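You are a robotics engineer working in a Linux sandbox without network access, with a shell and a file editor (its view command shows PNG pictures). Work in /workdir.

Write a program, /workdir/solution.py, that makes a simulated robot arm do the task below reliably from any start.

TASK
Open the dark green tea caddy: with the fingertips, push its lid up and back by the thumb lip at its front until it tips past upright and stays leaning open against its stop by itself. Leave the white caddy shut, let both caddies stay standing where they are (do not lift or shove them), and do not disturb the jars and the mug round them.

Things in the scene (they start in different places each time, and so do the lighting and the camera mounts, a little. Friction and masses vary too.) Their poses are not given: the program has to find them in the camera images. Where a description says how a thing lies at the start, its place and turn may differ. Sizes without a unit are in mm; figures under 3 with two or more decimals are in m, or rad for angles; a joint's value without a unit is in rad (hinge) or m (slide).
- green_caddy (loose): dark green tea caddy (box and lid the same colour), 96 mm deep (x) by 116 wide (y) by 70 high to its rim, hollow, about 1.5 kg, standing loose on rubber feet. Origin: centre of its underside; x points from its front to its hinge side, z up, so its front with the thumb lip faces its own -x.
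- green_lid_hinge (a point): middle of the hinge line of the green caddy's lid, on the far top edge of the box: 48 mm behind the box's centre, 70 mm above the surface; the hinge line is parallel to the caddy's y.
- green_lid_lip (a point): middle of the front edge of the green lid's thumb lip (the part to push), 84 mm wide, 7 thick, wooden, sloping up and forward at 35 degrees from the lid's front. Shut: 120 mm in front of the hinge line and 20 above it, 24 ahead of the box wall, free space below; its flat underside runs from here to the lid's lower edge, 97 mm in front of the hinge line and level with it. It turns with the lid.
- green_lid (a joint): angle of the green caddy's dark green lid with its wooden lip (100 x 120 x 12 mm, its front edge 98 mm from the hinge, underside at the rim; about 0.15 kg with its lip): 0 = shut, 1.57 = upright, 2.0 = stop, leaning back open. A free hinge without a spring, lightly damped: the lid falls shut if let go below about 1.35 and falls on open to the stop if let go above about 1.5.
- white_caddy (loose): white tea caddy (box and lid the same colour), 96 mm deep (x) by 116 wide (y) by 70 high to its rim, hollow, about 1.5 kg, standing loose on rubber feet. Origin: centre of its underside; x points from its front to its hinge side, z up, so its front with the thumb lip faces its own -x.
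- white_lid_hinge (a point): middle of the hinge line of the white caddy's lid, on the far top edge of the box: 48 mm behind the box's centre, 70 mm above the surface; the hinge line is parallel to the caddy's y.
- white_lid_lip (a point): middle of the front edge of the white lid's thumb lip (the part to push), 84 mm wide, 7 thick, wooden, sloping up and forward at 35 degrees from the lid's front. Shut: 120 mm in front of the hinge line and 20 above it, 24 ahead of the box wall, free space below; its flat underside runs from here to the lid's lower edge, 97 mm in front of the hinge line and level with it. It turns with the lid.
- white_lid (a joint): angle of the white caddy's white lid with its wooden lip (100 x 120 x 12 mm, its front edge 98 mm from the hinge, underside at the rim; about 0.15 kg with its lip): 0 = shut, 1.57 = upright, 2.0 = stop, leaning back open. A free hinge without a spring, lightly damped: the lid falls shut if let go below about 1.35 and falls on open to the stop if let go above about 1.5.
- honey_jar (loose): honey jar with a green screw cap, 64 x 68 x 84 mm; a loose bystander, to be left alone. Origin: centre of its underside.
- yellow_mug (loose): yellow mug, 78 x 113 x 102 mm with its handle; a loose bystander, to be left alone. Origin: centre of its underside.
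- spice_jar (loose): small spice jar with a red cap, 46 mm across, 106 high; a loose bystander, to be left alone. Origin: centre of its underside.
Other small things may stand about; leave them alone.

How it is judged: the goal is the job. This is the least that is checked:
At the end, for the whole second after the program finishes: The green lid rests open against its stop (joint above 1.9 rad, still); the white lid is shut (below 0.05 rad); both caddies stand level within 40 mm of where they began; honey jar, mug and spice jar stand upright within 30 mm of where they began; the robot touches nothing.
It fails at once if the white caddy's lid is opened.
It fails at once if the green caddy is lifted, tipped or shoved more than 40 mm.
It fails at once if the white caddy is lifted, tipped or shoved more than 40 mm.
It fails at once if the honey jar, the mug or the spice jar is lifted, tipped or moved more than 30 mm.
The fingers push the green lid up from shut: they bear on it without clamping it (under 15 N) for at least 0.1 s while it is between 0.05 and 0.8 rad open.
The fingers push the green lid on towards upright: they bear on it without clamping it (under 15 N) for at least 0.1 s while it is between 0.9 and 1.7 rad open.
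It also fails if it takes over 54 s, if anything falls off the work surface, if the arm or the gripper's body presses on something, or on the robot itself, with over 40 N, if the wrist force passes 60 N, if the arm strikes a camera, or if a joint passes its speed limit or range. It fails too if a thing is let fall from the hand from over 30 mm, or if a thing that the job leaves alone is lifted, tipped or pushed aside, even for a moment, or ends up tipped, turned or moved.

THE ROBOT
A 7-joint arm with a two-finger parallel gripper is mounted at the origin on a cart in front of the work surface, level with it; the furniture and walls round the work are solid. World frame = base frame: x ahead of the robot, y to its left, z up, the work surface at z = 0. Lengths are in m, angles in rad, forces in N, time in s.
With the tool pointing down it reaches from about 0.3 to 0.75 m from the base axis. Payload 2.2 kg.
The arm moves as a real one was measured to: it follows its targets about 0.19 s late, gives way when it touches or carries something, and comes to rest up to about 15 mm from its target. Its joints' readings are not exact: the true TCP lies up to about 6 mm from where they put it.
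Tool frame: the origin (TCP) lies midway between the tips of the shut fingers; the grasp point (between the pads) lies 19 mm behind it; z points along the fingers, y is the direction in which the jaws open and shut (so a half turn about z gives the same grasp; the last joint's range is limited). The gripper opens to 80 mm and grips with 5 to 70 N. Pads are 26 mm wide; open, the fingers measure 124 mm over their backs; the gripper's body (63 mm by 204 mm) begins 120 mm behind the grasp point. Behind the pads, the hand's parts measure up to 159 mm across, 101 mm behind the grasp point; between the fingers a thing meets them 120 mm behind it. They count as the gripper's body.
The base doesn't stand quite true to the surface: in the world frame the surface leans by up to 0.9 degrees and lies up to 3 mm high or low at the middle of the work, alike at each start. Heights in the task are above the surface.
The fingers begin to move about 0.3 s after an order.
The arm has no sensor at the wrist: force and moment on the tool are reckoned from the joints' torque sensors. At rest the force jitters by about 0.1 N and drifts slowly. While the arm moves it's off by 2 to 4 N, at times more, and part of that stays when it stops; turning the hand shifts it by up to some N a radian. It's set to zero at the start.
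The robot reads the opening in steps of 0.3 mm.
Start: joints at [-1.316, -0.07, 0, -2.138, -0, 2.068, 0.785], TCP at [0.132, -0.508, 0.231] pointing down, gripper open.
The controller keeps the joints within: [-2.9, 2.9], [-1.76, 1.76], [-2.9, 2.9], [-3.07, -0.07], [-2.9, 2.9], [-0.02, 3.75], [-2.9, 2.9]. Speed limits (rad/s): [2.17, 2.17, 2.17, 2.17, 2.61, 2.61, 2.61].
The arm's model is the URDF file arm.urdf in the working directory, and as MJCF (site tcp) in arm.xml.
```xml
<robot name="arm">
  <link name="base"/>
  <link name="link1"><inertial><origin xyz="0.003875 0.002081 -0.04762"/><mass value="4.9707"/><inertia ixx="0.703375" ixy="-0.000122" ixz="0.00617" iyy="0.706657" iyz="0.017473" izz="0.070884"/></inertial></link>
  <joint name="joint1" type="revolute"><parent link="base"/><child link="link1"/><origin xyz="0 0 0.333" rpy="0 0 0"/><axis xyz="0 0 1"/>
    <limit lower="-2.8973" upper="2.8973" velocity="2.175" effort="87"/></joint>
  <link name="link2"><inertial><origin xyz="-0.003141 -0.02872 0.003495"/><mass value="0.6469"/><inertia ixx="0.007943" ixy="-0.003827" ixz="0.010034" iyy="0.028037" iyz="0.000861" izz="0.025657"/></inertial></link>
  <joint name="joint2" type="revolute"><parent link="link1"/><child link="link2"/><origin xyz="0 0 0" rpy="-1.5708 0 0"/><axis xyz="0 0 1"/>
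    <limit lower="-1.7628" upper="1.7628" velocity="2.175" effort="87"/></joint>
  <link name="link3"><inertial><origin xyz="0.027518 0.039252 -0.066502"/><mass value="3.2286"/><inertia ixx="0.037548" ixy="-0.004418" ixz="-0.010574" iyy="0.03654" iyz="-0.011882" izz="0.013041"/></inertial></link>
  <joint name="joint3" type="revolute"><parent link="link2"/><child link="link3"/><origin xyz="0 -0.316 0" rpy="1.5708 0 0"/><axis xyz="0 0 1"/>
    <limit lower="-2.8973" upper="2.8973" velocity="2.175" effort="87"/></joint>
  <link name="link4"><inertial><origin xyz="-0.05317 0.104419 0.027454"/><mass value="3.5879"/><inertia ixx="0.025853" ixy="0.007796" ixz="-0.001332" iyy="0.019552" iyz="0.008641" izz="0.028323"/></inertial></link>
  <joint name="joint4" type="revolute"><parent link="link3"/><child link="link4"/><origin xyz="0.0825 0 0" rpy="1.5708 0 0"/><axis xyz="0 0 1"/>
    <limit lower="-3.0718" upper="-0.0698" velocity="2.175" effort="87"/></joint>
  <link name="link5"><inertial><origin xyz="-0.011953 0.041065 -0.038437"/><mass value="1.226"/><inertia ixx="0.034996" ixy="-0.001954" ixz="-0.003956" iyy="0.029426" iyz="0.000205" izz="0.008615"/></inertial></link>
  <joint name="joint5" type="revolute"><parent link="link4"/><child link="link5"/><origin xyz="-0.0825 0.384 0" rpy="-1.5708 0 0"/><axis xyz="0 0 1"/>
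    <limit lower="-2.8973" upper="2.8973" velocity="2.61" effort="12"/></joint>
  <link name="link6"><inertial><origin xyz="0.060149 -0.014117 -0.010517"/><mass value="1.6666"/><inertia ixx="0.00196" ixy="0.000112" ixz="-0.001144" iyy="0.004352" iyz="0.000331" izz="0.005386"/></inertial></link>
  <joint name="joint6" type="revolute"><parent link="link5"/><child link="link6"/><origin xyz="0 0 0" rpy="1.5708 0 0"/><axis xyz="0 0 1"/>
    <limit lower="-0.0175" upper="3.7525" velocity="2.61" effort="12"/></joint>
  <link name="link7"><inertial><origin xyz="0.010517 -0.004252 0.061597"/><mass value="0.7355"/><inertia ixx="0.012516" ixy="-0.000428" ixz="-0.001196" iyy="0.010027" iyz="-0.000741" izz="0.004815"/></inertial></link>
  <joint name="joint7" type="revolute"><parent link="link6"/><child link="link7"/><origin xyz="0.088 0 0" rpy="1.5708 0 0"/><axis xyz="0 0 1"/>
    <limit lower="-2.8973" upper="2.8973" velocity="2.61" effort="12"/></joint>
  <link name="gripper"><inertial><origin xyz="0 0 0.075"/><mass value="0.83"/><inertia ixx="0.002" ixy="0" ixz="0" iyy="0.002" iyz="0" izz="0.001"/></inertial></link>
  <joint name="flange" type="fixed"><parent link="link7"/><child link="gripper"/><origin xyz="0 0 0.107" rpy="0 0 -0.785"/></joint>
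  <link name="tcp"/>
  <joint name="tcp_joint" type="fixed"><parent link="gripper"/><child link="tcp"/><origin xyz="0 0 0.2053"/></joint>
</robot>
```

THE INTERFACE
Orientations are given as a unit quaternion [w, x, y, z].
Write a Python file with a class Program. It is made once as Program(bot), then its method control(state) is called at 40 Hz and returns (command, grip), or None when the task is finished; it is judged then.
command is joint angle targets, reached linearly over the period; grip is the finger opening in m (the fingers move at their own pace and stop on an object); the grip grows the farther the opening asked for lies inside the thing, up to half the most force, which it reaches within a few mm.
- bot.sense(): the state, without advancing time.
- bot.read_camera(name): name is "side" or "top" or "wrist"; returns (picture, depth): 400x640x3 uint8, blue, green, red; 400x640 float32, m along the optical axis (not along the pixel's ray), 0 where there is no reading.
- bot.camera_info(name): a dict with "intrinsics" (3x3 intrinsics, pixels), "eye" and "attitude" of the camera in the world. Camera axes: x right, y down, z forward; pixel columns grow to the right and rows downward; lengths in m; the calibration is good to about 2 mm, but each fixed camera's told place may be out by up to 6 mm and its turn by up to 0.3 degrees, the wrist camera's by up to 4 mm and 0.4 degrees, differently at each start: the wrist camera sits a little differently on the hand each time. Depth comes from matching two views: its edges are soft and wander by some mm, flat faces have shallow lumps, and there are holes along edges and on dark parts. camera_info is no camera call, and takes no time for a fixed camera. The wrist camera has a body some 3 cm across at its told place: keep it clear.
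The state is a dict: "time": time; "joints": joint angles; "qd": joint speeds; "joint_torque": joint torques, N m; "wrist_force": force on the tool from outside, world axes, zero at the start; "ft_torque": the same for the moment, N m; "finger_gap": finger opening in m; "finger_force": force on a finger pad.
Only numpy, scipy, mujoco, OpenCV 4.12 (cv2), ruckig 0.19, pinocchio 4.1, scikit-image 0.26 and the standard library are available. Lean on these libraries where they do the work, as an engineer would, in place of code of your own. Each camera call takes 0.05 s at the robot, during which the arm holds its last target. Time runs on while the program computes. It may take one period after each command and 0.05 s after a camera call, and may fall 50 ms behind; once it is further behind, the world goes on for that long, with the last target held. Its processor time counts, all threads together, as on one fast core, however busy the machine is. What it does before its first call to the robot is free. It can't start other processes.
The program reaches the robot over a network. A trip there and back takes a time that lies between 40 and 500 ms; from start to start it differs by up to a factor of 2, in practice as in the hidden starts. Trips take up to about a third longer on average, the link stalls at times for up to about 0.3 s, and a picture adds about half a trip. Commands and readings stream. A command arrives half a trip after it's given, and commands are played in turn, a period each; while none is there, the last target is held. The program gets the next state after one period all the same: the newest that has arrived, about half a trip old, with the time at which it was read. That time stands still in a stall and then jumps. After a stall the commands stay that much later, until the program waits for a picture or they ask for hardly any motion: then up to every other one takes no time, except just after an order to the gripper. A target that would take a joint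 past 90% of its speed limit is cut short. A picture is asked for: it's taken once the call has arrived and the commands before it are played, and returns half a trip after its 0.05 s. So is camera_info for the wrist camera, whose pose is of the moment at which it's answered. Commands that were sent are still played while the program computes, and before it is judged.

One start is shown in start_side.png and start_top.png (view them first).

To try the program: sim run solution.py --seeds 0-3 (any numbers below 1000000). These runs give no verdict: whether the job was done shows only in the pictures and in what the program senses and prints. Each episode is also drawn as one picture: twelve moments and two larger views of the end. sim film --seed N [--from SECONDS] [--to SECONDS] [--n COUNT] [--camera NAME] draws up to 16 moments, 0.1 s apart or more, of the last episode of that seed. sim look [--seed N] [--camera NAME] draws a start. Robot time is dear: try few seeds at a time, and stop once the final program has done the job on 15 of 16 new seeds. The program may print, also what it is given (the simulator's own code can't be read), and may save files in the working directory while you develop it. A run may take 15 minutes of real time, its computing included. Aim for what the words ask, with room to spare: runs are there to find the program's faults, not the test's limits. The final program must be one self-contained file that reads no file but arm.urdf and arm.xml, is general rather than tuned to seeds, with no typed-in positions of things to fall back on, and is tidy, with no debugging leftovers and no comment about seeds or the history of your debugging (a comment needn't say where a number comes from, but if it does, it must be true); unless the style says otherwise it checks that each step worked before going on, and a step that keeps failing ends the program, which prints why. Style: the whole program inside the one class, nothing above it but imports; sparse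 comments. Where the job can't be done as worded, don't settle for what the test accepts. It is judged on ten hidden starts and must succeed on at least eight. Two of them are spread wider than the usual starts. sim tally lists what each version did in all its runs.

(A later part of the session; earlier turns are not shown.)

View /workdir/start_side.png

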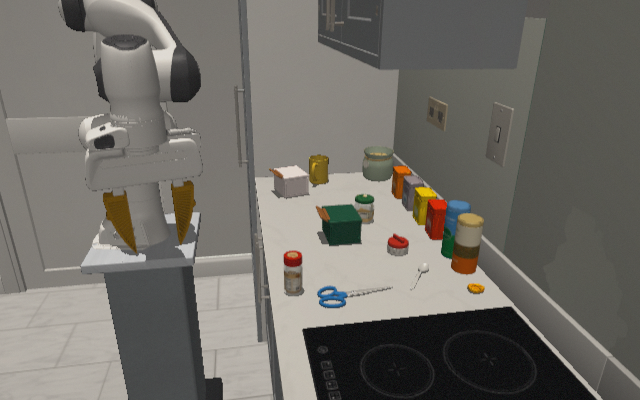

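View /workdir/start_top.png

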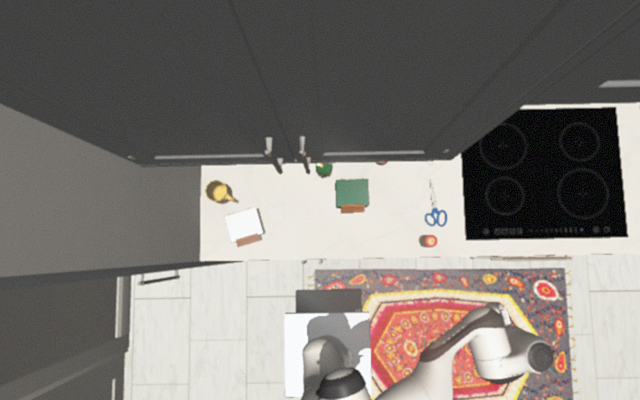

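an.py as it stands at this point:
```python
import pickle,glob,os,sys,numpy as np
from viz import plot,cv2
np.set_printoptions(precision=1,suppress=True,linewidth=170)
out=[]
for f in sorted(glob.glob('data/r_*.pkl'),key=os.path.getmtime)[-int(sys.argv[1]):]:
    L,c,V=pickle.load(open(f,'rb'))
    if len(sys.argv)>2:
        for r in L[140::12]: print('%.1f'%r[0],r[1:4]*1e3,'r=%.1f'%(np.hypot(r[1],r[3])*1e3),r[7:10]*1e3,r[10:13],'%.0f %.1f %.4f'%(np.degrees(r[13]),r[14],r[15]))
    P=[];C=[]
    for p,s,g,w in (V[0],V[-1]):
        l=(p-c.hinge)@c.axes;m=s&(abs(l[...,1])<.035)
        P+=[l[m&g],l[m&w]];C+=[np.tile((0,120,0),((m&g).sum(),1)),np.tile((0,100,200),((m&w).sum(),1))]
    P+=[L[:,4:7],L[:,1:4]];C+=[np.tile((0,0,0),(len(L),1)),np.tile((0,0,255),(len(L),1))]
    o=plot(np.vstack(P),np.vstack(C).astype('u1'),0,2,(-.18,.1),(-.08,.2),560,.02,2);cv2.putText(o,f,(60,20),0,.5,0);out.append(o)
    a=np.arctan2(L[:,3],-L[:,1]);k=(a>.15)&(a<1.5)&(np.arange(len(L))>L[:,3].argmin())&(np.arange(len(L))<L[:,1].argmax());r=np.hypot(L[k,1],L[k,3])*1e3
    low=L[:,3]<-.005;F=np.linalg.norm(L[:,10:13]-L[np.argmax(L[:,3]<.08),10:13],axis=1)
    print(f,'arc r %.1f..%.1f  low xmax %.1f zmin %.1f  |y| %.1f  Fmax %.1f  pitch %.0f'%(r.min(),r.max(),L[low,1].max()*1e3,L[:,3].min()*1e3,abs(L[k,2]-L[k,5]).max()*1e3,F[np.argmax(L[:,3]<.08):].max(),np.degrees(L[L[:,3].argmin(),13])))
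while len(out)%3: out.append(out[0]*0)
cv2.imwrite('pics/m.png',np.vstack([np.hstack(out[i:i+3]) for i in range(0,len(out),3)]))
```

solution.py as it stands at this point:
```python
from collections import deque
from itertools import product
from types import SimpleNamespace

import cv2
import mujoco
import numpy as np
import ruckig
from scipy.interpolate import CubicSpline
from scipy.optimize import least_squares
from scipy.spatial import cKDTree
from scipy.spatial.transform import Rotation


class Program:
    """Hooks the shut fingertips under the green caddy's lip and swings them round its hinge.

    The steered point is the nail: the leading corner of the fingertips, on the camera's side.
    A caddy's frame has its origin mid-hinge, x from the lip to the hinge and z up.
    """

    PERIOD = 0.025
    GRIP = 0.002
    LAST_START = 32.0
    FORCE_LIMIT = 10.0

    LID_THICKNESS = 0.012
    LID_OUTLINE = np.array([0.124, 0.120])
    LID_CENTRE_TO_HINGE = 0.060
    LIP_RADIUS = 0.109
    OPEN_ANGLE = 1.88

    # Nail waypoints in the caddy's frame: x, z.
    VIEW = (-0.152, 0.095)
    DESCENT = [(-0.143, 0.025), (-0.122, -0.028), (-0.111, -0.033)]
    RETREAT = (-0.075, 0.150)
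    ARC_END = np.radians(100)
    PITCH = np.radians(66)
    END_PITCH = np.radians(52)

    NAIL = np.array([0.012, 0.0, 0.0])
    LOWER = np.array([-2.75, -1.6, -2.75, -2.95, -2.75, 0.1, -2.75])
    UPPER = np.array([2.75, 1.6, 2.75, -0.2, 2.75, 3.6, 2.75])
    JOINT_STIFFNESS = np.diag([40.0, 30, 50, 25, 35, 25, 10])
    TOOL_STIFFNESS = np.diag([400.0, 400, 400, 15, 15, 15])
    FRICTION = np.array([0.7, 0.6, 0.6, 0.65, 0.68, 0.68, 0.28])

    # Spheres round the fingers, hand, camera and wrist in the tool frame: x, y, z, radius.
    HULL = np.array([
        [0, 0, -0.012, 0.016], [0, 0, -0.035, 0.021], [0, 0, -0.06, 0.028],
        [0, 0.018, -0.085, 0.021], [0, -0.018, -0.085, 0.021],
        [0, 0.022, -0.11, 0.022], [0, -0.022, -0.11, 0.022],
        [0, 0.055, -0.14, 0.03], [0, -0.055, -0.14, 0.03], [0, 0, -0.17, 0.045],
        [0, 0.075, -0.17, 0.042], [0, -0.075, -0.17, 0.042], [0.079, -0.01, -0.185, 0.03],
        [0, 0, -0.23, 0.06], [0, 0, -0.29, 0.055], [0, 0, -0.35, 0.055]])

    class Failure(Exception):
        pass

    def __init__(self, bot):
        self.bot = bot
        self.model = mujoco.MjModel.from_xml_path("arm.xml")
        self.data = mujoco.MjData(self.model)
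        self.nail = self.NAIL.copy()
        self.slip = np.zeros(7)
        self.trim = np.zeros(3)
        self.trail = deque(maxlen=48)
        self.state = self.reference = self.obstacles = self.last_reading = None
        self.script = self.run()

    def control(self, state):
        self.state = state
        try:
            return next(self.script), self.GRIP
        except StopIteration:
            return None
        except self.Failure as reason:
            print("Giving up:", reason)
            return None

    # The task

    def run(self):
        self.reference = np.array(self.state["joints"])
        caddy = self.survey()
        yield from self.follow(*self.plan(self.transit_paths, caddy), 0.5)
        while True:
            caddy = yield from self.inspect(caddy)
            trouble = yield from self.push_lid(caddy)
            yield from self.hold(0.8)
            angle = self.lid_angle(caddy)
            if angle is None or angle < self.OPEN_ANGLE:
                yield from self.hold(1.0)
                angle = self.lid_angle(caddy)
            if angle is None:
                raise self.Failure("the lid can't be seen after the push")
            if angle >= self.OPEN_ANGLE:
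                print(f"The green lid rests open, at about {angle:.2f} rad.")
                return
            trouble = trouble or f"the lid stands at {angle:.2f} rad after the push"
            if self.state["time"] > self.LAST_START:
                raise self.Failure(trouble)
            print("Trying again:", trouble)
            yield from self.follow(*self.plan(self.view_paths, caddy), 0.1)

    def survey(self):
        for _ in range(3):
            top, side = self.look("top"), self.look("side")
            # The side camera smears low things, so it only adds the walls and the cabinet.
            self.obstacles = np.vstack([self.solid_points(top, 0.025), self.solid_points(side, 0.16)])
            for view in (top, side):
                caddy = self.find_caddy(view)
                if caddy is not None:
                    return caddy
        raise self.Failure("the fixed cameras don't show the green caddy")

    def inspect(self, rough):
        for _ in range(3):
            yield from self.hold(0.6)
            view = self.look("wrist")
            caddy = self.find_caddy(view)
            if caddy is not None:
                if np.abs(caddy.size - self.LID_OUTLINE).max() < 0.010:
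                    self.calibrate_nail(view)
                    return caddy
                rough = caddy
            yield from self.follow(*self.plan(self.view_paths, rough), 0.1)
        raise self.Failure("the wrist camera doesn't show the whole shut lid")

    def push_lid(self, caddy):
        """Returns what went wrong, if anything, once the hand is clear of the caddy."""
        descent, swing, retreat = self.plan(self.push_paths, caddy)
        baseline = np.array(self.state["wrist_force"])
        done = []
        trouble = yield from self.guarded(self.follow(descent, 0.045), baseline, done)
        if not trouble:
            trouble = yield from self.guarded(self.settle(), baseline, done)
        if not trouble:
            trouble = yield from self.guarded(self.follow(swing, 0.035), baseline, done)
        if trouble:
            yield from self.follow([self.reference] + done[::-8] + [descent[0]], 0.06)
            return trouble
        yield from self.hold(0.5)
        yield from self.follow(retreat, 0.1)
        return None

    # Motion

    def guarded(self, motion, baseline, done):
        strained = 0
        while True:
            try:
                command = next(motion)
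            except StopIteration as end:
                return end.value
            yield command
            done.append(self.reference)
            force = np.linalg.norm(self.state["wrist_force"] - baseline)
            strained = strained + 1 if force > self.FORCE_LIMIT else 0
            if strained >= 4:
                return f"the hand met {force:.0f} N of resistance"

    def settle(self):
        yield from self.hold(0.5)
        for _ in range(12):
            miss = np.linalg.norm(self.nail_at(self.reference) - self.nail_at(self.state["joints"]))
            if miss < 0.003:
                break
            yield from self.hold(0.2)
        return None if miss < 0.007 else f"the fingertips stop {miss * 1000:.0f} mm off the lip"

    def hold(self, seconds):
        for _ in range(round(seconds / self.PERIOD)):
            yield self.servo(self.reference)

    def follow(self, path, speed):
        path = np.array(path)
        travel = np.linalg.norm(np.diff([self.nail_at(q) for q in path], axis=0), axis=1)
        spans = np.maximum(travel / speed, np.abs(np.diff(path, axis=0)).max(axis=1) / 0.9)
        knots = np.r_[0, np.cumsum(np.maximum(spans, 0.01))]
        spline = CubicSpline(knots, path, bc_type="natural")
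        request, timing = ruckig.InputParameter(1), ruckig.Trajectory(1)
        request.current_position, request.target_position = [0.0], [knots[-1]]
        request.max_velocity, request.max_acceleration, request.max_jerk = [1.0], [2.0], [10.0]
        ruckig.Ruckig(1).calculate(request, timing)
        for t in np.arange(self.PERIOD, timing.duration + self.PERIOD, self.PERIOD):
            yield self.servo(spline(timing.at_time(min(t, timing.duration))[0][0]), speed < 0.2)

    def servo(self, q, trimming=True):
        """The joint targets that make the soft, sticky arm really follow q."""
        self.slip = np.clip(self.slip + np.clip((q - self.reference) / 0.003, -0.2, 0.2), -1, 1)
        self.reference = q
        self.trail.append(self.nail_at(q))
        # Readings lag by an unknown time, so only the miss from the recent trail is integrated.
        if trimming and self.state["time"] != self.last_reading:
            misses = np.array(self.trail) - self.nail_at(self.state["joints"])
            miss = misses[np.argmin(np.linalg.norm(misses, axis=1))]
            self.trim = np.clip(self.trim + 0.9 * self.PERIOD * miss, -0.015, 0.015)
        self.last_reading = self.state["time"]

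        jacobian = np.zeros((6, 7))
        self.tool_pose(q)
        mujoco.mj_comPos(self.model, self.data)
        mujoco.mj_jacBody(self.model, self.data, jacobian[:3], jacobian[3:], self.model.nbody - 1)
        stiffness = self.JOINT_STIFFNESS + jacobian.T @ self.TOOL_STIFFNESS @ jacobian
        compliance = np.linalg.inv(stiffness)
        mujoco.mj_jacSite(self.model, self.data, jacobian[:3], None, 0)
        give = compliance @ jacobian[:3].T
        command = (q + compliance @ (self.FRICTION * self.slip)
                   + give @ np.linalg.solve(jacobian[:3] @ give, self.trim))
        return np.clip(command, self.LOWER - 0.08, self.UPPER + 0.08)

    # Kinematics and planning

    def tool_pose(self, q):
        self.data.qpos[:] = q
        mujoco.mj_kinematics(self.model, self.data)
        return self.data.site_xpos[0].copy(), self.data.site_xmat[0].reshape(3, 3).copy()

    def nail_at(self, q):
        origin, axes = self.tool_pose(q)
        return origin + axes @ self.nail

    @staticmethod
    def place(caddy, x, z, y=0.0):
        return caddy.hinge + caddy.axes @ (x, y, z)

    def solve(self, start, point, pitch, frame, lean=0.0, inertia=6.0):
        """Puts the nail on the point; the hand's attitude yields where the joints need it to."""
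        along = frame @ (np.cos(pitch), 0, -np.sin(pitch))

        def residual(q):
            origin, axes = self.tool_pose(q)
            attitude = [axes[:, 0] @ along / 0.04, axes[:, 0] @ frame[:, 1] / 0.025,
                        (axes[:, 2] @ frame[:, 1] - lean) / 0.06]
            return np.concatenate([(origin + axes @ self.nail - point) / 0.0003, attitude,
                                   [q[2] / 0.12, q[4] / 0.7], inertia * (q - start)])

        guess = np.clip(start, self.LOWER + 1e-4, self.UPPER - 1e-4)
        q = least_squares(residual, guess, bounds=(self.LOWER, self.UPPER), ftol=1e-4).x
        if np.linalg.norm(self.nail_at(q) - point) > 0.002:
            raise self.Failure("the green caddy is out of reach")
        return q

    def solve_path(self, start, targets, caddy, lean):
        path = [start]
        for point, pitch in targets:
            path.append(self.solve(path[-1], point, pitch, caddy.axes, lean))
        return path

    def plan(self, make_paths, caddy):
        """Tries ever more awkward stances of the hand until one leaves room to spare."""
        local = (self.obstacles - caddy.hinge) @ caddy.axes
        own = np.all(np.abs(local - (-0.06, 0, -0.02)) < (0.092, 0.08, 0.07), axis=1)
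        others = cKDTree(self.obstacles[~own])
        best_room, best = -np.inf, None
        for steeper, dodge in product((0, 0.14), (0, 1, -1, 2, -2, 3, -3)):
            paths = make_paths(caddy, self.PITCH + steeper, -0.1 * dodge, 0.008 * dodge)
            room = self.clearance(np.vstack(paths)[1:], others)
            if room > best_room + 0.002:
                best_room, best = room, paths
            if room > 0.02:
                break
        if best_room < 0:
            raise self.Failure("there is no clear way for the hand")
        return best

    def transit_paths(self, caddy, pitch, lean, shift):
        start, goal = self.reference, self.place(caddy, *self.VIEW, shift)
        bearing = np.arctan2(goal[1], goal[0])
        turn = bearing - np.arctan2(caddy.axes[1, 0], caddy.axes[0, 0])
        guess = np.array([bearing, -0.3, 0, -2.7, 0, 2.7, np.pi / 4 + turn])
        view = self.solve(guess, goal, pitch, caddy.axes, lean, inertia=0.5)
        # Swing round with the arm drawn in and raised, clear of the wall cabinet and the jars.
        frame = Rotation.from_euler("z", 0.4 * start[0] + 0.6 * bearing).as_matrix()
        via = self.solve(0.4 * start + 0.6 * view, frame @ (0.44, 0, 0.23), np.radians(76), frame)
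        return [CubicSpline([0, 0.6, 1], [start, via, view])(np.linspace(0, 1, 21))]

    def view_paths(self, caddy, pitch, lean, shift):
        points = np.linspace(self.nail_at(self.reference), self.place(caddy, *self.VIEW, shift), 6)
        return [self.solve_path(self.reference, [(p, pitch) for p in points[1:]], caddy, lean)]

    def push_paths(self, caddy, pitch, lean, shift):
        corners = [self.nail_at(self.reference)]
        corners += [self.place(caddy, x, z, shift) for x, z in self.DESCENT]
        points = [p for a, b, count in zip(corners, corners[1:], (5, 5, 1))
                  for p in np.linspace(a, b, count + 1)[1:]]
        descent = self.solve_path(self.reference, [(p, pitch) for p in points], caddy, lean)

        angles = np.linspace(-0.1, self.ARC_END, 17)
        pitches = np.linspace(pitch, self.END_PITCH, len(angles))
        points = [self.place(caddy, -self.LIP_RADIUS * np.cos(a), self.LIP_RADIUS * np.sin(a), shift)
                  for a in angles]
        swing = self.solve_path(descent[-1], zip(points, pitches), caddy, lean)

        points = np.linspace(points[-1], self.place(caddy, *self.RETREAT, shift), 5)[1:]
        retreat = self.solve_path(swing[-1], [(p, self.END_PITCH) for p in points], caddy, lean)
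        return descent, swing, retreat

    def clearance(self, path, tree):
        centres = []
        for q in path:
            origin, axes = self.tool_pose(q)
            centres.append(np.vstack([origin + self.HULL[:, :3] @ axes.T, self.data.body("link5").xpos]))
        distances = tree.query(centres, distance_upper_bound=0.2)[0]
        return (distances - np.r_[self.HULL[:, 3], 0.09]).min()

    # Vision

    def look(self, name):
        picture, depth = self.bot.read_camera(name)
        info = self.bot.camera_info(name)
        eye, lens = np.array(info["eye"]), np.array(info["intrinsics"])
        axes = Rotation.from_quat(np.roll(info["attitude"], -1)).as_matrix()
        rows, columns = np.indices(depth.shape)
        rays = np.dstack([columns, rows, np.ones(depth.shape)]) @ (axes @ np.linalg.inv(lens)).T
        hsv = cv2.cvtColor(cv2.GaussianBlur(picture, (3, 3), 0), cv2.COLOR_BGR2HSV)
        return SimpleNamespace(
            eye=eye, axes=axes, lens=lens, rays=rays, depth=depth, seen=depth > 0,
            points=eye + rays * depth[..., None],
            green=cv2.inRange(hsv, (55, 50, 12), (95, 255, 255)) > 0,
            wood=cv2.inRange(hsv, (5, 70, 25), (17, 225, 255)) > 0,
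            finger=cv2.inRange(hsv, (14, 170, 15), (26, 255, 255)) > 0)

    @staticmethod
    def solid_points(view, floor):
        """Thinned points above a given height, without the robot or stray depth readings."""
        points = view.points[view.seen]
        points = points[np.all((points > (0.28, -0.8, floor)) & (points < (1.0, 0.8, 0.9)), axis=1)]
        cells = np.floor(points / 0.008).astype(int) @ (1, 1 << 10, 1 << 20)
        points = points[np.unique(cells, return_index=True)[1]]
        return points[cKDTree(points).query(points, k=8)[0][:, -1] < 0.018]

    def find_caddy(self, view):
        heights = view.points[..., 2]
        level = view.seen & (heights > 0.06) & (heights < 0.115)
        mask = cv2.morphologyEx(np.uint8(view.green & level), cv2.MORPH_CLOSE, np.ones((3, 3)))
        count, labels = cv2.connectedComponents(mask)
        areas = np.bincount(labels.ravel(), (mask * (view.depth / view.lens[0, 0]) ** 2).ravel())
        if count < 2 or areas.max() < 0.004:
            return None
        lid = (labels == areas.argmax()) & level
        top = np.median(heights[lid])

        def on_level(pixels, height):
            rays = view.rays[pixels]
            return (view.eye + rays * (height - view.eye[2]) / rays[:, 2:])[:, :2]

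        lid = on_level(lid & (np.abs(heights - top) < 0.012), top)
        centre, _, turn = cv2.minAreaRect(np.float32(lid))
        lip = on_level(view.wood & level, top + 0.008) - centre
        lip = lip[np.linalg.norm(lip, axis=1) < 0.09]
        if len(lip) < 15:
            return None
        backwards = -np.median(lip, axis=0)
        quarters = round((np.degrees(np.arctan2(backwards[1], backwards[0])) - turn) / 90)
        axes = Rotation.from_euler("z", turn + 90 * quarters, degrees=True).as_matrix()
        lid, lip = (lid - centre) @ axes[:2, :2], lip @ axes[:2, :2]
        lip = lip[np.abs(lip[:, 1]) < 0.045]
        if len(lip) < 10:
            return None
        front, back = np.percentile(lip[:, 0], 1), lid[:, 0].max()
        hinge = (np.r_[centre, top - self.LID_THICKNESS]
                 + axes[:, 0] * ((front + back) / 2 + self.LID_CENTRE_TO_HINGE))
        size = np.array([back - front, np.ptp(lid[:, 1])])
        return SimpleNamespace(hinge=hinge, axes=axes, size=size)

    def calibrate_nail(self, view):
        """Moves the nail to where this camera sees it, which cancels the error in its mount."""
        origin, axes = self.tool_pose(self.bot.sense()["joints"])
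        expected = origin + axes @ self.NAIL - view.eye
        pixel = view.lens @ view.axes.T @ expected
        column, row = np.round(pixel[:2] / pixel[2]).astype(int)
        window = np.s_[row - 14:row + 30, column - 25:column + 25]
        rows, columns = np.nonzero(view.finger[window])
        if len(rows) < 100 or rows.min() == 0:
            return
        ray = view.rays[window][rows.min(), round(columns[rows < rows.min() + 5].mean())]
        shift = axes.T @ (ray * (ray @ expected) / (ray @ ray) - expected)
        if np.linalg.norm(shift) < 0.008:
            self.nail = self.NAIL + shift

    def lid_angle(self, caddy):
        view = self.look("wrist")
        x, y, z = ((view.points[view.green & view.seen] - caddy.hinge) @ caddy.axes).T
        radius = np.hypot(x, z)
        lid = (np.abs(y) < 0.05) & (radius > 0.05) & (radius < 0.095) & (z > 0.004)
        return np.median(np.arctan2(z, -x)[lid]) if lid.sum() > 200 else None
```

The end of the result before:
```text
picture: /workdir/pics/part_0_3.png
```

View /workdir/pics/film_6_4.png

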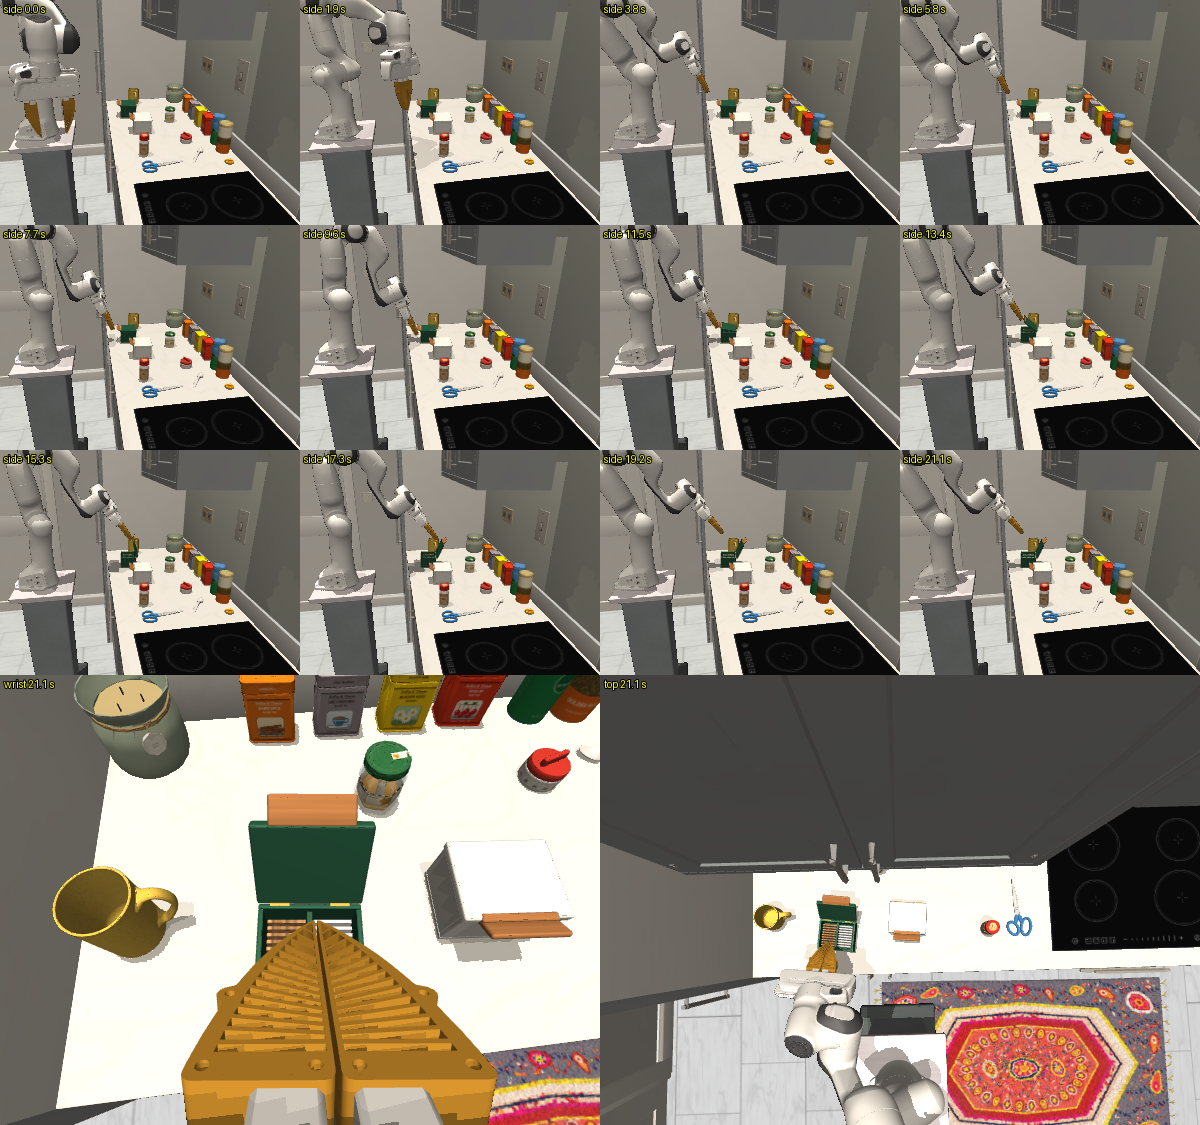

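```bash
cd /workdir; for s in $(seq 100 219); do f=$(sim look --seed $s --camera top | cut -d' ' -f2); mv $f data/top_$s.png; done; cat > sc.py <<'E'
import cv2,numpy as np
rows=[]
for s in range(100,220):
    im=cv2.imread(f'data/top_{s}.png');h=cv2.cvtColor(cv2.GaussianBlur(im,(3,3),0),cv2.COLOR_BGR2HSV)
    g=cv2.inRange(h,(55,50,12),(95,255,255));w=cv2.inRange(h,(5,70,25),(17,225,255))
    g[:140]=0;g[262:]=0;g[:,:190]=0;g[:,460:]=0
    n,l,st,c=cv2.connectedComponentsWithStats(g);i=1+st[1:,4].argmax()
    v,u=np.nonzero(w);k=np.hypot(u-c[i,0],v-c[i,1])<25
    d=np.array([u[k].mean(),v[k].mean()])-c[i]
    r=cv2.inRange(h,(0,140,80),(4,255,255))|cv2.inRange(h,(175,140,80),(180,255,255));r[:195]=0;r[258:]=0;r[:,:330]=0;r[:,460:]=0
    vv,uu=np.nonzero(r);j=np.array([np.median(uu),np.median(vv)])-c[i]-d
    rows.append([s,st[i,4],k.sum(),*c[i],np.degrees(np.arctan2(d[0],d[1])),*np.median(h[l==i],0),*np.median(h[v[k],u[k]],0),*j])
A=np.array(rows);np.set_printoptions(precision=0,suppress=True,linewidth=160)
print('seed garea warea u v yaw Ghsv Whsv jar');print(A.min(0));print(A.max(0))
for name,key in (('small',A[:,1]),('wood',A[:,2]),('dark',A[:,8]),('pale',A[:,7]),('near',np.hypot(A[:,3]-325,A[:,4]-340)),('left',A[:,3]+A[:,5]),('far',A[:,4]),('jar',np.hypot(A[:,12],A[:,13]))):
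    print(name);print(A[np.argsort(key)[:3]])
E
python sc.py
```

```text
seed garea warea u v yaw Ghsv Whsv jar
[100.  21.   0. 229. 164.  nan  58.  51.  68.  nan  nan  nan  nan  nan]
[219. 846. 198. 398. 240.  nan  76. 110. 171.  nan  nan  nan  nan  nan]
small
[[190.  21.   0. 321. 170.  nan  58.  65. 130.  nan  nan  nan  nan  nan]
 [151.  40.   0. 327. 164.  nan  64.  57. 110.  nan  nan  nan  nan  nan]
 [219.  91.  48. 306. 185.  45.  71.  51. 149.  11.  80. 198.  86.  38.]]
wood
[[151.  40.   0. 327. 164.  nan  64.  57. 110.  nan  nan  nan  nan  nan]
 [190.  21.   0. 321. 170.  nan  58.  65. 130.  nan  nan  nan  nan  nan]
 [219.  91.  48. 306. 185.  45.  71.  51. 149.  11.  80. 198.  86.  38.]]
dark
[[106. 801. 169. 371. 197.  14.  74. 107.  68.  13. 138. 107.  25.  28.]
 [132. 761. 180. 371. 222.  -6.  73. 105.  70.  12. 140. 163.  31.   7.]
 [205. 783. 179. 316. 215. -14.  74. 108.  79.  12. 136. 127. 102.  12.]]
pale
[[219.  91.  48. 306. 185.  45.  71.  51. 149.  11.  80. 198.  86.  38.]
 [100. 643. 175. 293. 200. -35.  66.  53. 149.  12. 110. 177. 119.  38.]
 [173. 184. 173. 355. 238.  -9.  68.  53. 148.  13. 111. 186.  62.   3.]]
near
[[173. 184. 173. 355. 238.  -9.  68.  53. 148.  13. 111. 186.  62.   3.]
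 [160. 755. 165. 353. 231.   9.  74.  69. 152.  12. 115. 180.  52.  -4.]
 [141. 771. 192. 334. 227. -19.  71. 105.  99.  14. 143. 167.  62.   8.]]
left
[[139. 763. 166. 252. 194. -27.  72.  77. 118.  13. 124. 182. 161.  32.]
 [204. 846. 177. 229. 225.  -3.  74. 110. 106.  13. 136. 172. 171.  -5.]
 [199. 717. 184. 235. 240.  -7.  68.  54. 108.  11. 111. 161. 166. -21.]]
far
[[151.  40.   0. 327. 164.  nan  64.  57. 110.  nan  nan  nan  nan  nan]
 [190.  21.   0. 321. 170.  nan  58.  65. 130.  nan  nan  nan  nan  nan]
 [137. 664. 181. 311. 175. -25.  72.  86. 135.  12. 142. 189.  94.  52.]]
jar
[[130. 813. 175. 387. 227. -10.  74.  77. 157.  13. 140. 170.  29.   1.]
 [103. 784. 166. 372. 228.  16.  74.  91. 129.  13. 141. 163.  29.   3.]
 [114. 803. 177. 388. 212.   8.  73.  89. 138.  13. 143. 172.  27.  12.]]
numpy/_core/fromnumeric.py:3860: RuntimeWarning: Mean of empty slice.
  return _methods._mean(a, axis=axis, dtype=dtype,
numpy/_core/_methods.py:144: RuntimeWarning: invalid value encountered in scalar divide
  ret = ret.dtype.type(ret / rcount)
/workdir/sc.py:9: RuntimeWarning: Mean of empty slice.
  d=np.array([u[k].mean(),v[k].mean()])-c[i]
numpy/_core/_methods.py:136: RuntimeWarning: invalid value encountered in divide
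  ret = um.true_divide(
```

```bash
cd /workdir; python -c "
import cv2,numpy as np
S=[190,151,219,173,100,199]
im=[cv2.imread(f'data/top_{s}.png')[140:280,190:470] for s in S]
cv2.imwrite('pics/m.png',np.vstack([np.hstack([cv2.resize(a,None,fx=2,fy=2) for a in im[i:i+3]]) for i in (0,3)]))
for a,s in zip(im,S):
    h=cv2.cvtColor(cv2.GaussianBlur(a,(3,3),0),cv2.COLOR_BGR2HSV);g=cv2.inRange(h,(40,18,12),(100,255,255))
    n,l,st,c=cv2.connectedComponentsWithStats(g);i=1+st[1:,4].argmax();print(s,st[i],np.percentile(h[l==i],[10,50,90],axis=0).T.tolist())
"
```

View /workdir/pics/m.png

```text
190 [ 53  58  39  36 807] [[51.0, 56.0, 59.0], [31.60000000000001, 33.0, 36.0], [159.0, 164.0, 168.0]]
151 [132  37  34  30 812] [[65.0, 69.0, 72.0], [30.0, 38.0, 42.0], [84.0, 87.0, 98.0]]
219 [107  29  41  40 818] [[66.0, 70.0, 71.0], [31.0, 43.0, 50.0], [148.7, 154.0, 160.0]]
173 [144  76  36  32 841] [[51.0, 61.0, 68.0], [29.0, 36.0, 53.0], [148.0, 157.0, 166.0]]
100 [ 82  42  41  39 846] [[56.0, 66.0, 67.0], [38.0, 52.0, 55.0], [146.0, 149.0, 152.0]]
199 [ 27  85  39  32 923] [[57.0, 68.0, 69.0], [30.0, 54.0, 57.0], [105.0, 108.0, 111.0]]
```

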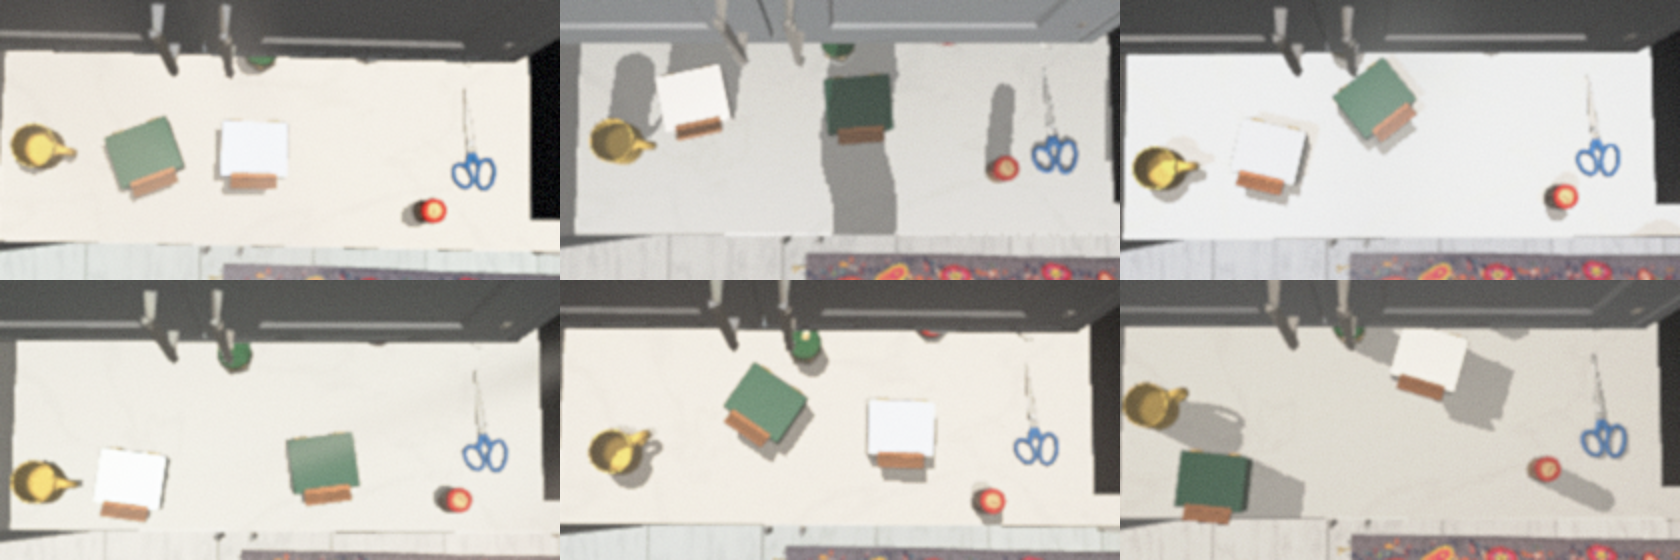

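```bash
cd /workdir; cat > ed.py <<'E'
s=open('solution.py').read()
def rep(a,b):
    global s
    assert s.count(a)==1,a
    s=s.replace(a,b)
rep("(55, 50, 12), (95, 255, 255)","(40, 20, 12), (100, 255, 255)")
rep("(5, 70, 25), (17, 225, 255)","(5, 50, 20), (18, 225, 255)")
rep("finger=cv2.inRange(hsv, (14, 170, 15), (26, 255, 255)) > 0)","finger=(cv2.inRange(hsv, (12, 110, 12), (28, 255, 255)) > 0) & (depth < 0.6))")
rep("points=eye + rays * depth[..., None],\n","points=eye + rays * depth[..., None], saturation=hsv[..., 1],\n")
rep("""        count, labels = cv2.connectedComponents(mask)
        areas = np.bincount(labels.ravel(), (mask * (view.depth / view.lens[0, 0]) ** 2).ravel())
        if count < 2 or areas.max() < 0.004:
            return None
        lid = (labels == areas.argmax()) & level
""","""        labels = cv2.connectedComponents(mask)[1].ravel()
        pixel_areas = (mask * (view.depth / view.lens[0, 0]) ** 2).ravel()
        large = np.bincount(labels, pixel_areas) > 0.005
        if not large.any():
            return None
        greenness = np.bincount(labels, pixel_areas * view.saturation.ravel())
        lid = (labels == np.argmax(greenness * large)).reshape(level.shape) & level
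""")
rep("""        rows, columns = np.nonzero(view.finger[window])
        if len(rows) < 100 or rows.min() == 0:
            return
        ray = view.rays[window][rows.min(), round(columns[rows < rows.min() + 5].mean())]
""","""        finger = view.finger[window]
        bare = np.flatnonzero(finger.sum(axis=1) < 3)
        if len(bare) == 0 or bare[-1] > 28:
            return
        tip = bare[-1] + 1
        ray = view.rays[window][tip, round(np.nonzero(finger[tip:tip + 6])[1].mean())]
""")
open('solution.py','w').write(s)
E
python ed.py; python off.py 2>&1 | head -14; sed -i 's/(55,50,12),(95,255,255)/(40,20,12),(100,255,255)/; s/(5,70,25),(17,225,255)/(5,50,20),(18,225,255)/' sc.py; python sc.py | head -12
cat solution.py wrap.txt > dev.py; sim run dev.py --seeds 199,219,173,139,130,190; python an.py 6
```

View /workdir/pics/m.png

```text
t 0.12808056000000012 32639
top (array([606.592, 230.253,  73.172]), np.float64(-8.6), array([115.187, 123.472]))
side None
wrist (array([607.127, 242.559,  73.003]), np.float64(-2.1), array([121.596, 118.465]))
[10.908  0.754 -0.448] 0.16358432062212272
wrist (array([602.409, 243.85 ,  72.139]), np.float64(-2.0), array([116.247, 118.121]))
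[10.908  0.755 -0.448] 0.15021038652382596
t 0.11584035899999989 31794
top (array([543.745, -99.083,  76.141]), np.float64(-7.1), array([117.906, 108.538]))
side None
wrist (array([550.816, -88.427,  75.72 ]), np.float64(-4.9), array([120.412, 117.295]))
[13.442  0.096  0.505] 0.16699143557694401
wrist (array([545.746, -87.722,  74.459]), np.float64(-5.3), array([113.145, 116.714]))
[13.447  0.08   0.507] 0.14742723612737296
seed garea warea u v yaw Ghsv Whsv jar
[100. 762. 170. 229. 175. -37.  54.  33.  68.  10.  76. 107.  nan  nan]
[219. 929. 217. 398. 240.  40.  75. 110. 171.  14. 144. 202.  nan  nan]
small
[[197. 762. 195. 292. 187.  -8.  63.  52. 136.  11. 110. 168. 130.  49.]
 [135. 779. 205. 294. 185.  11.  64.  62. 108.  12. 125. 172. 105.  30.]
 [137. 786. 197. 311. 175. -25.  72.  85. 134.  12. 140. 189.  95.  52.]]
wood
[[219. 804. 170. 316. 188.  40.  70.  43. 154.  10.  76. 190.  81.  38.]
 [121. 869. 171. 265. 226.  -1.  73.  66. 121.  12. 102. 156. 129.  10.]
 [143. 885. 171. 246. 224.   2.  71.  68. 124.  13. 108. 152. 168.  -7.]]
dark
seed 199: ran (21.5 s, 0.23 s of it while the program computed)
  peaks (forces smoothed over 0.04 s; joint_speed as a share of its limit): {'wrist_N': 1.98, 'joint_speed': 0.44}
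  printed:
    caddy [472.7 286.1  72.8] -6.3 [112.1 114.5]
    caddy [471.8 296.1  76.1] -4.4 [122.5 118. ]
    The green lid rests open, at about 2.00 rad.
    nail [14.8  1.5  0.9] rooms [91, 47]
seed 219: ran (20.05 s, 0.23 s of it while the program computed)
  peaks (forces smoothed over 0.04 s; joint_speed as a share of its limit): {'wrist_N': 1.83, 'joint_speed': 0.4}
  printed:
    caddy [645.1  36.8  58.6] 38.6 [118.7 107.8]
    caddy [649.4  32.6  75.7] 38.7 [120.4 117.5]
    The green lid rests open, at about 1.99 rad.
    nail [12.8  0.8  0.2] rooms [158, 83]
seed 173: ran (19.97 s, 0.23 s of it while the program computed)
  peaks (forces smoothed over 0.04 s; joint_speed as a share of its limit): {'wrist_N': 2.1, 'joint_speed': 0.42}
  printed:
    caddy [ 520.2 -107.2   61.8] 9.9 [115.6 114.2]
    caddy [ 525.9 -109.2   70.9] 8.2 [121.5 117.7]
    The green lid rests open, at about 2.01 rad.
    nail [11.5  1.4 -0.3] rooms [155, 123]
seed 139: ran (20.88 s, 0.23 s of it while the program computed)
  peaks (forces smoothed over 0.04 s; joint_speed as a share of its limit): {'wrist_N': 1.52, 'joint_speed': 0.42}
  printed:
    caddy [650.2 238.8  70.8] -20.0 [115.4 119.9]
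    caddy [652.8 254.5  76.6] -20.4 [121.1 118.1]
    The green lid rests open, at about 2.01 rad.
    nail [10.9 -0.6 -0.4] rooms [44, 26]
seed 130: ran (19.47 s, 0.24 s of it while the program computed)
  peaks (forces smoothed over 0.04 s; joint_speed as a share of its limit): {'wrist_N': 1.46, 'joint_speed': 0.45}
  printed:
    caddy [ 496.7 -260.1   68.7] -17.6 [110.4 114.3]
    caddy [ 501.3 -272.9   70. ] -14.1 [122.4 118.7]
    The green lid rests open, at about 2.01 rad.
    nail [11.6  3.5 -0.4] rooms [130, 72]
seed 190: ran (19.84 s, 0.22 s of it while the program computed)
  peaks (forces smoothed over 0.04 s; joint_speed as a share of its limit): {'wrist_N': 1.85, 'joint_speed': 0.42}
  printed:
    caddy [567.2 222.2  56.4] 24.8 [118.1 113.7]
    caddy [564.2 220.3  74.3] 22.2 [122.2 117.9]
    The green lid rests open, at about 2.00 rad.
    nail [12.1 -2.   0.1] rooms [108, 93]
seed 130 drawn, picture: /workdir/pics/film_12_130.png
seed 139 drawn, picture: /workdir/pics/film_12_139.png
seed 173 drawn, picture: /workdir/pics/film_12_173.png
seed 190 drawn, picture: /workdir/pics/film_12_190.png
seed 199 drawn, picture: /workdir/pics/film_12_199.png
seed 219 drawn, picture: /workdir/pics/film_12_219.png
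6 run
data/r_471_296.pkl arc r 107.9..109.9  low xmax -107.8 zmin -32.4  |y| 0.8  Fmax 2.9  pitch 67
data/r_525_-109.pkl arc r 107.8..109.7  low xmax -107.5 zmin -32.5  |y| 0.8  Fmax 6.0  pitch 69
data/r_649_32.pkl arc r 107.6..110.7  low xmax -106.7 zmin -31.9  |y| 1.3  Fmax 4.4  pitch 67
data/r_652_254.pkl arc r 107.8..110.6  low xmax -107.1 zmin -32.3  |y| 2.0  Fmax 5.2  pitch 66
data/r_564_220.pkl arc r 107.7..110.2  low xmax -107.1 zmin -32.2  |y| 1.4  Fmax 4.0  pitch 66
data/r_501_-272.pkl arc r 107.7..110.0  low xmax -108.1 zmin -32.3  |y| 0.6  Fmax 4.2  pitch 71
numpy/_core/fromnumeric.py:3860: RuntimeWarning: Mean of empty slice.
  return _methods._mean(a, axis=axis, dtype=dtype,
numpy/_core/_methods.py:144: RuntimeWarning: invalid value encountered in scalar divide
  ret = ret.dtype.type(ret / rcount)
```

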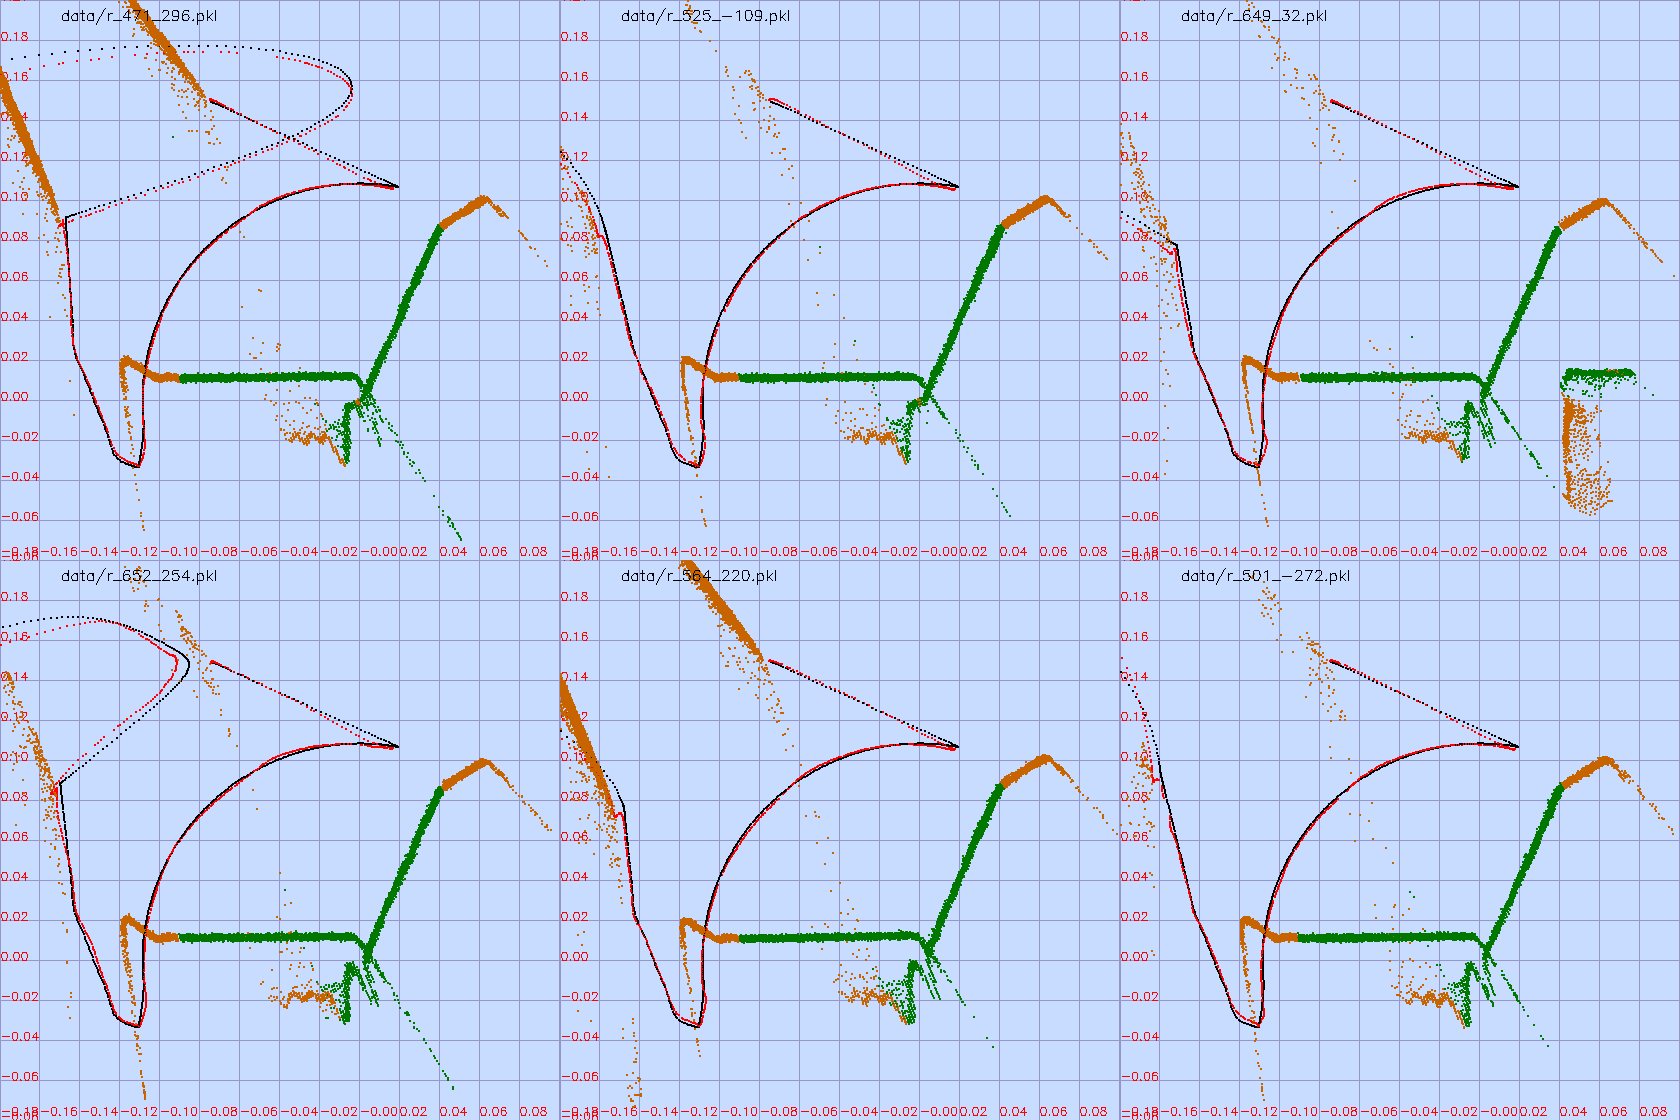

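```bash
cd /workdir; cat > ed.py <<'E'
s=open('solution.py').read()
def rep(a,b):
    global s
    assert s.count(a)==1,a
    s=s.replace(a,b)
rep("LAST_START = 32.0","LAST_RETRY = 30.0");rep("self.LAST_START","self.LAST_RETRY")
rep("FORCE_LIMIT = 10.0","FORCE_LIMIT = 12.0")
rep("""        hsv = cv2.cvtColor(""","""        if name != "wrist":
            depth = self.rescale_depth(eye, rays, depth)
        hsv = cv2.cvtColor(""")
rep('''    @staticmethod
    def solid_points''','''    @staticmethod
    def rescale_depth(eye, rays, depth):
        """Scales a far camera's depth so that the work surface comes out at z = 0."""
        points = (eye + rays * depth[..., None])[depth > 0]
        surface = np.all((points > (0.3, -0.45, -0.04)) & (points < (0.8, 0.45, 0.04)), axis=1)
        if surface.sum() < 500:
            return depth
        return depth * eye[2] / (eye[2] - np.median(points[surface, 2]))

    @staticmethod
    def solid_points''')
rep("(heights > 0.06) & (heights < 0.115)","(heights > 0.055) & (heights < 0.115)")
rep("pixel_areas) > 0.005","pixel_areas) > 0.003")
rep("def follow(self, path, speed):","def follow(self, path, speed, trimming=True):")
rep("yield self.servo(spline(timing.at_time(min(t, timing.duration))[0][0]), speed < 0.2)","progress = timing.at_time(min(t, timing.duration))[0][0]\n            yield self.servo(spline(progress), trimming)")
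rep("self.follow(*self.plan(self.transit_paths, caddy), 0.5)\n","""self.follow(*self.plan(self.transit_paths, caddy), 0.5, trimming=False)
        if self.state["finger_gap"] > self.GRIP + 0.004:
            raise self.Failure("the fingers have not shut")
""")
open('solution.py','w').write(s)
E
python ed.py; python off.py 2>&1 | head -14
cat > inj.txt <<'E'

Logged = Program
class Program(Logged):
    n=0
    def push_lid(s,c):
        s.n+=1
        if s.n==1:
            off=0.032 if c.hinge[1]>0 else -0.022
            print('injected',off); c=SimpleNamespace(hinge=c.hinge+c.axes[:,0]*off,axes=c.axes)
        return (yield from super().push_lid(c))
E
cat solution.py wrap.txt inj.txt > dev.py; sim run dev.py --seeds 2,3
```

```text
t 0.13582108299999995 32235
top (array([606.733, 230.488,  71.735]), np.float64(-8.6), array([115.284, 123.583]))
side (array([603.04, 224.02,  65.8 ]), np.float64(-4.4), array([119.408, 150.837]))
wrist (array([607.084, 242.561,  73.001]), np.float64(-2.1), array([121.684, 118.466]))
[10.908  0.754 -0.448] 0.18388644904409426
wrist (array([602.401, 243.85 ,  72.138]), np.float64(-2.0), array([116.265, 118.121]))
[10.908  0.755 -0.448] 0.1704125965661485
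t 0.12932734899999998 31749
top (array([544.003, -99.317,  70.674]), np.float64(-7.1), array([118.31, 108.91]))
side (array([ 546.119, -119.006,   64.14 ]), np.float64(-9.0), array([115.828, 137.35 ]))
wrist (array([550.785, -88.424,  75.72 ]), np.float64(-4.9), array([120.474, 117.296]))
[13.442  0.096  0.505] 0.24723494783838268
wrist (array([545.736, -87.721,  74.458]), np.float64(-5.3), array([113.166, 116.715]))
[13.447  0.08   0.507] 0.2264074368649686
seed 2: ran (31.03 s, 1.32 s of it while the program computed)
  peaks (forces smoothed over 0.04 s; joint_speed as a share of its limit): {'wrist_N': 18.29, 'joint_speed': 0.42}
  printed:
    caddy [606.7 230.5  71.7] -8.6 [115.3 123.6]
    caddy [606.9 243.9  72.9] -2.3 [122.3 118. ]
    injected 0.032
    Trying again: the hand met 13 N of resistance
    caddy [606.1 243.6  72.6] -2.1 [121.8 117.5]
    The green lid rests open, at about 2.02 rad.
    nail [10.9  0.7 -0.5] rooms [94, -8, 1, -11, 12, -11, 20, -4, -6, 3, -8, 13, -8, 21, 98, 77]
seed 3: ran (38.01 s, 0.42 s of it while the program computed)
  peaks (forces smoothed over 0.04 s; joint_speed as a share of its limit): {'wrist_N': 1.89, 'joint_speed': 0.43}
  printed:
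    caddy [544.  -99.3  70.7] -7.1 [118.3 108.9]
    caddy [550.3 -89.3  76.9] -5.3 [120.8 117.4]
    injected -0.022
    Trying again: the lid stands at 0.20 rad after the push
    caddy [550.3 -89.   76.3] -5.2 [120.8 117.5]
    The green lid rests open, at about 1.98 rad.
    nail [13.4  0.1  0.5] rooms [160, 140, 200, 139]
seed 2 drawn, picture: /workdir/pics/film_14_2.png
seed 3 drawn, picture: /workdir/pics/film_14_3.png
2 run
```

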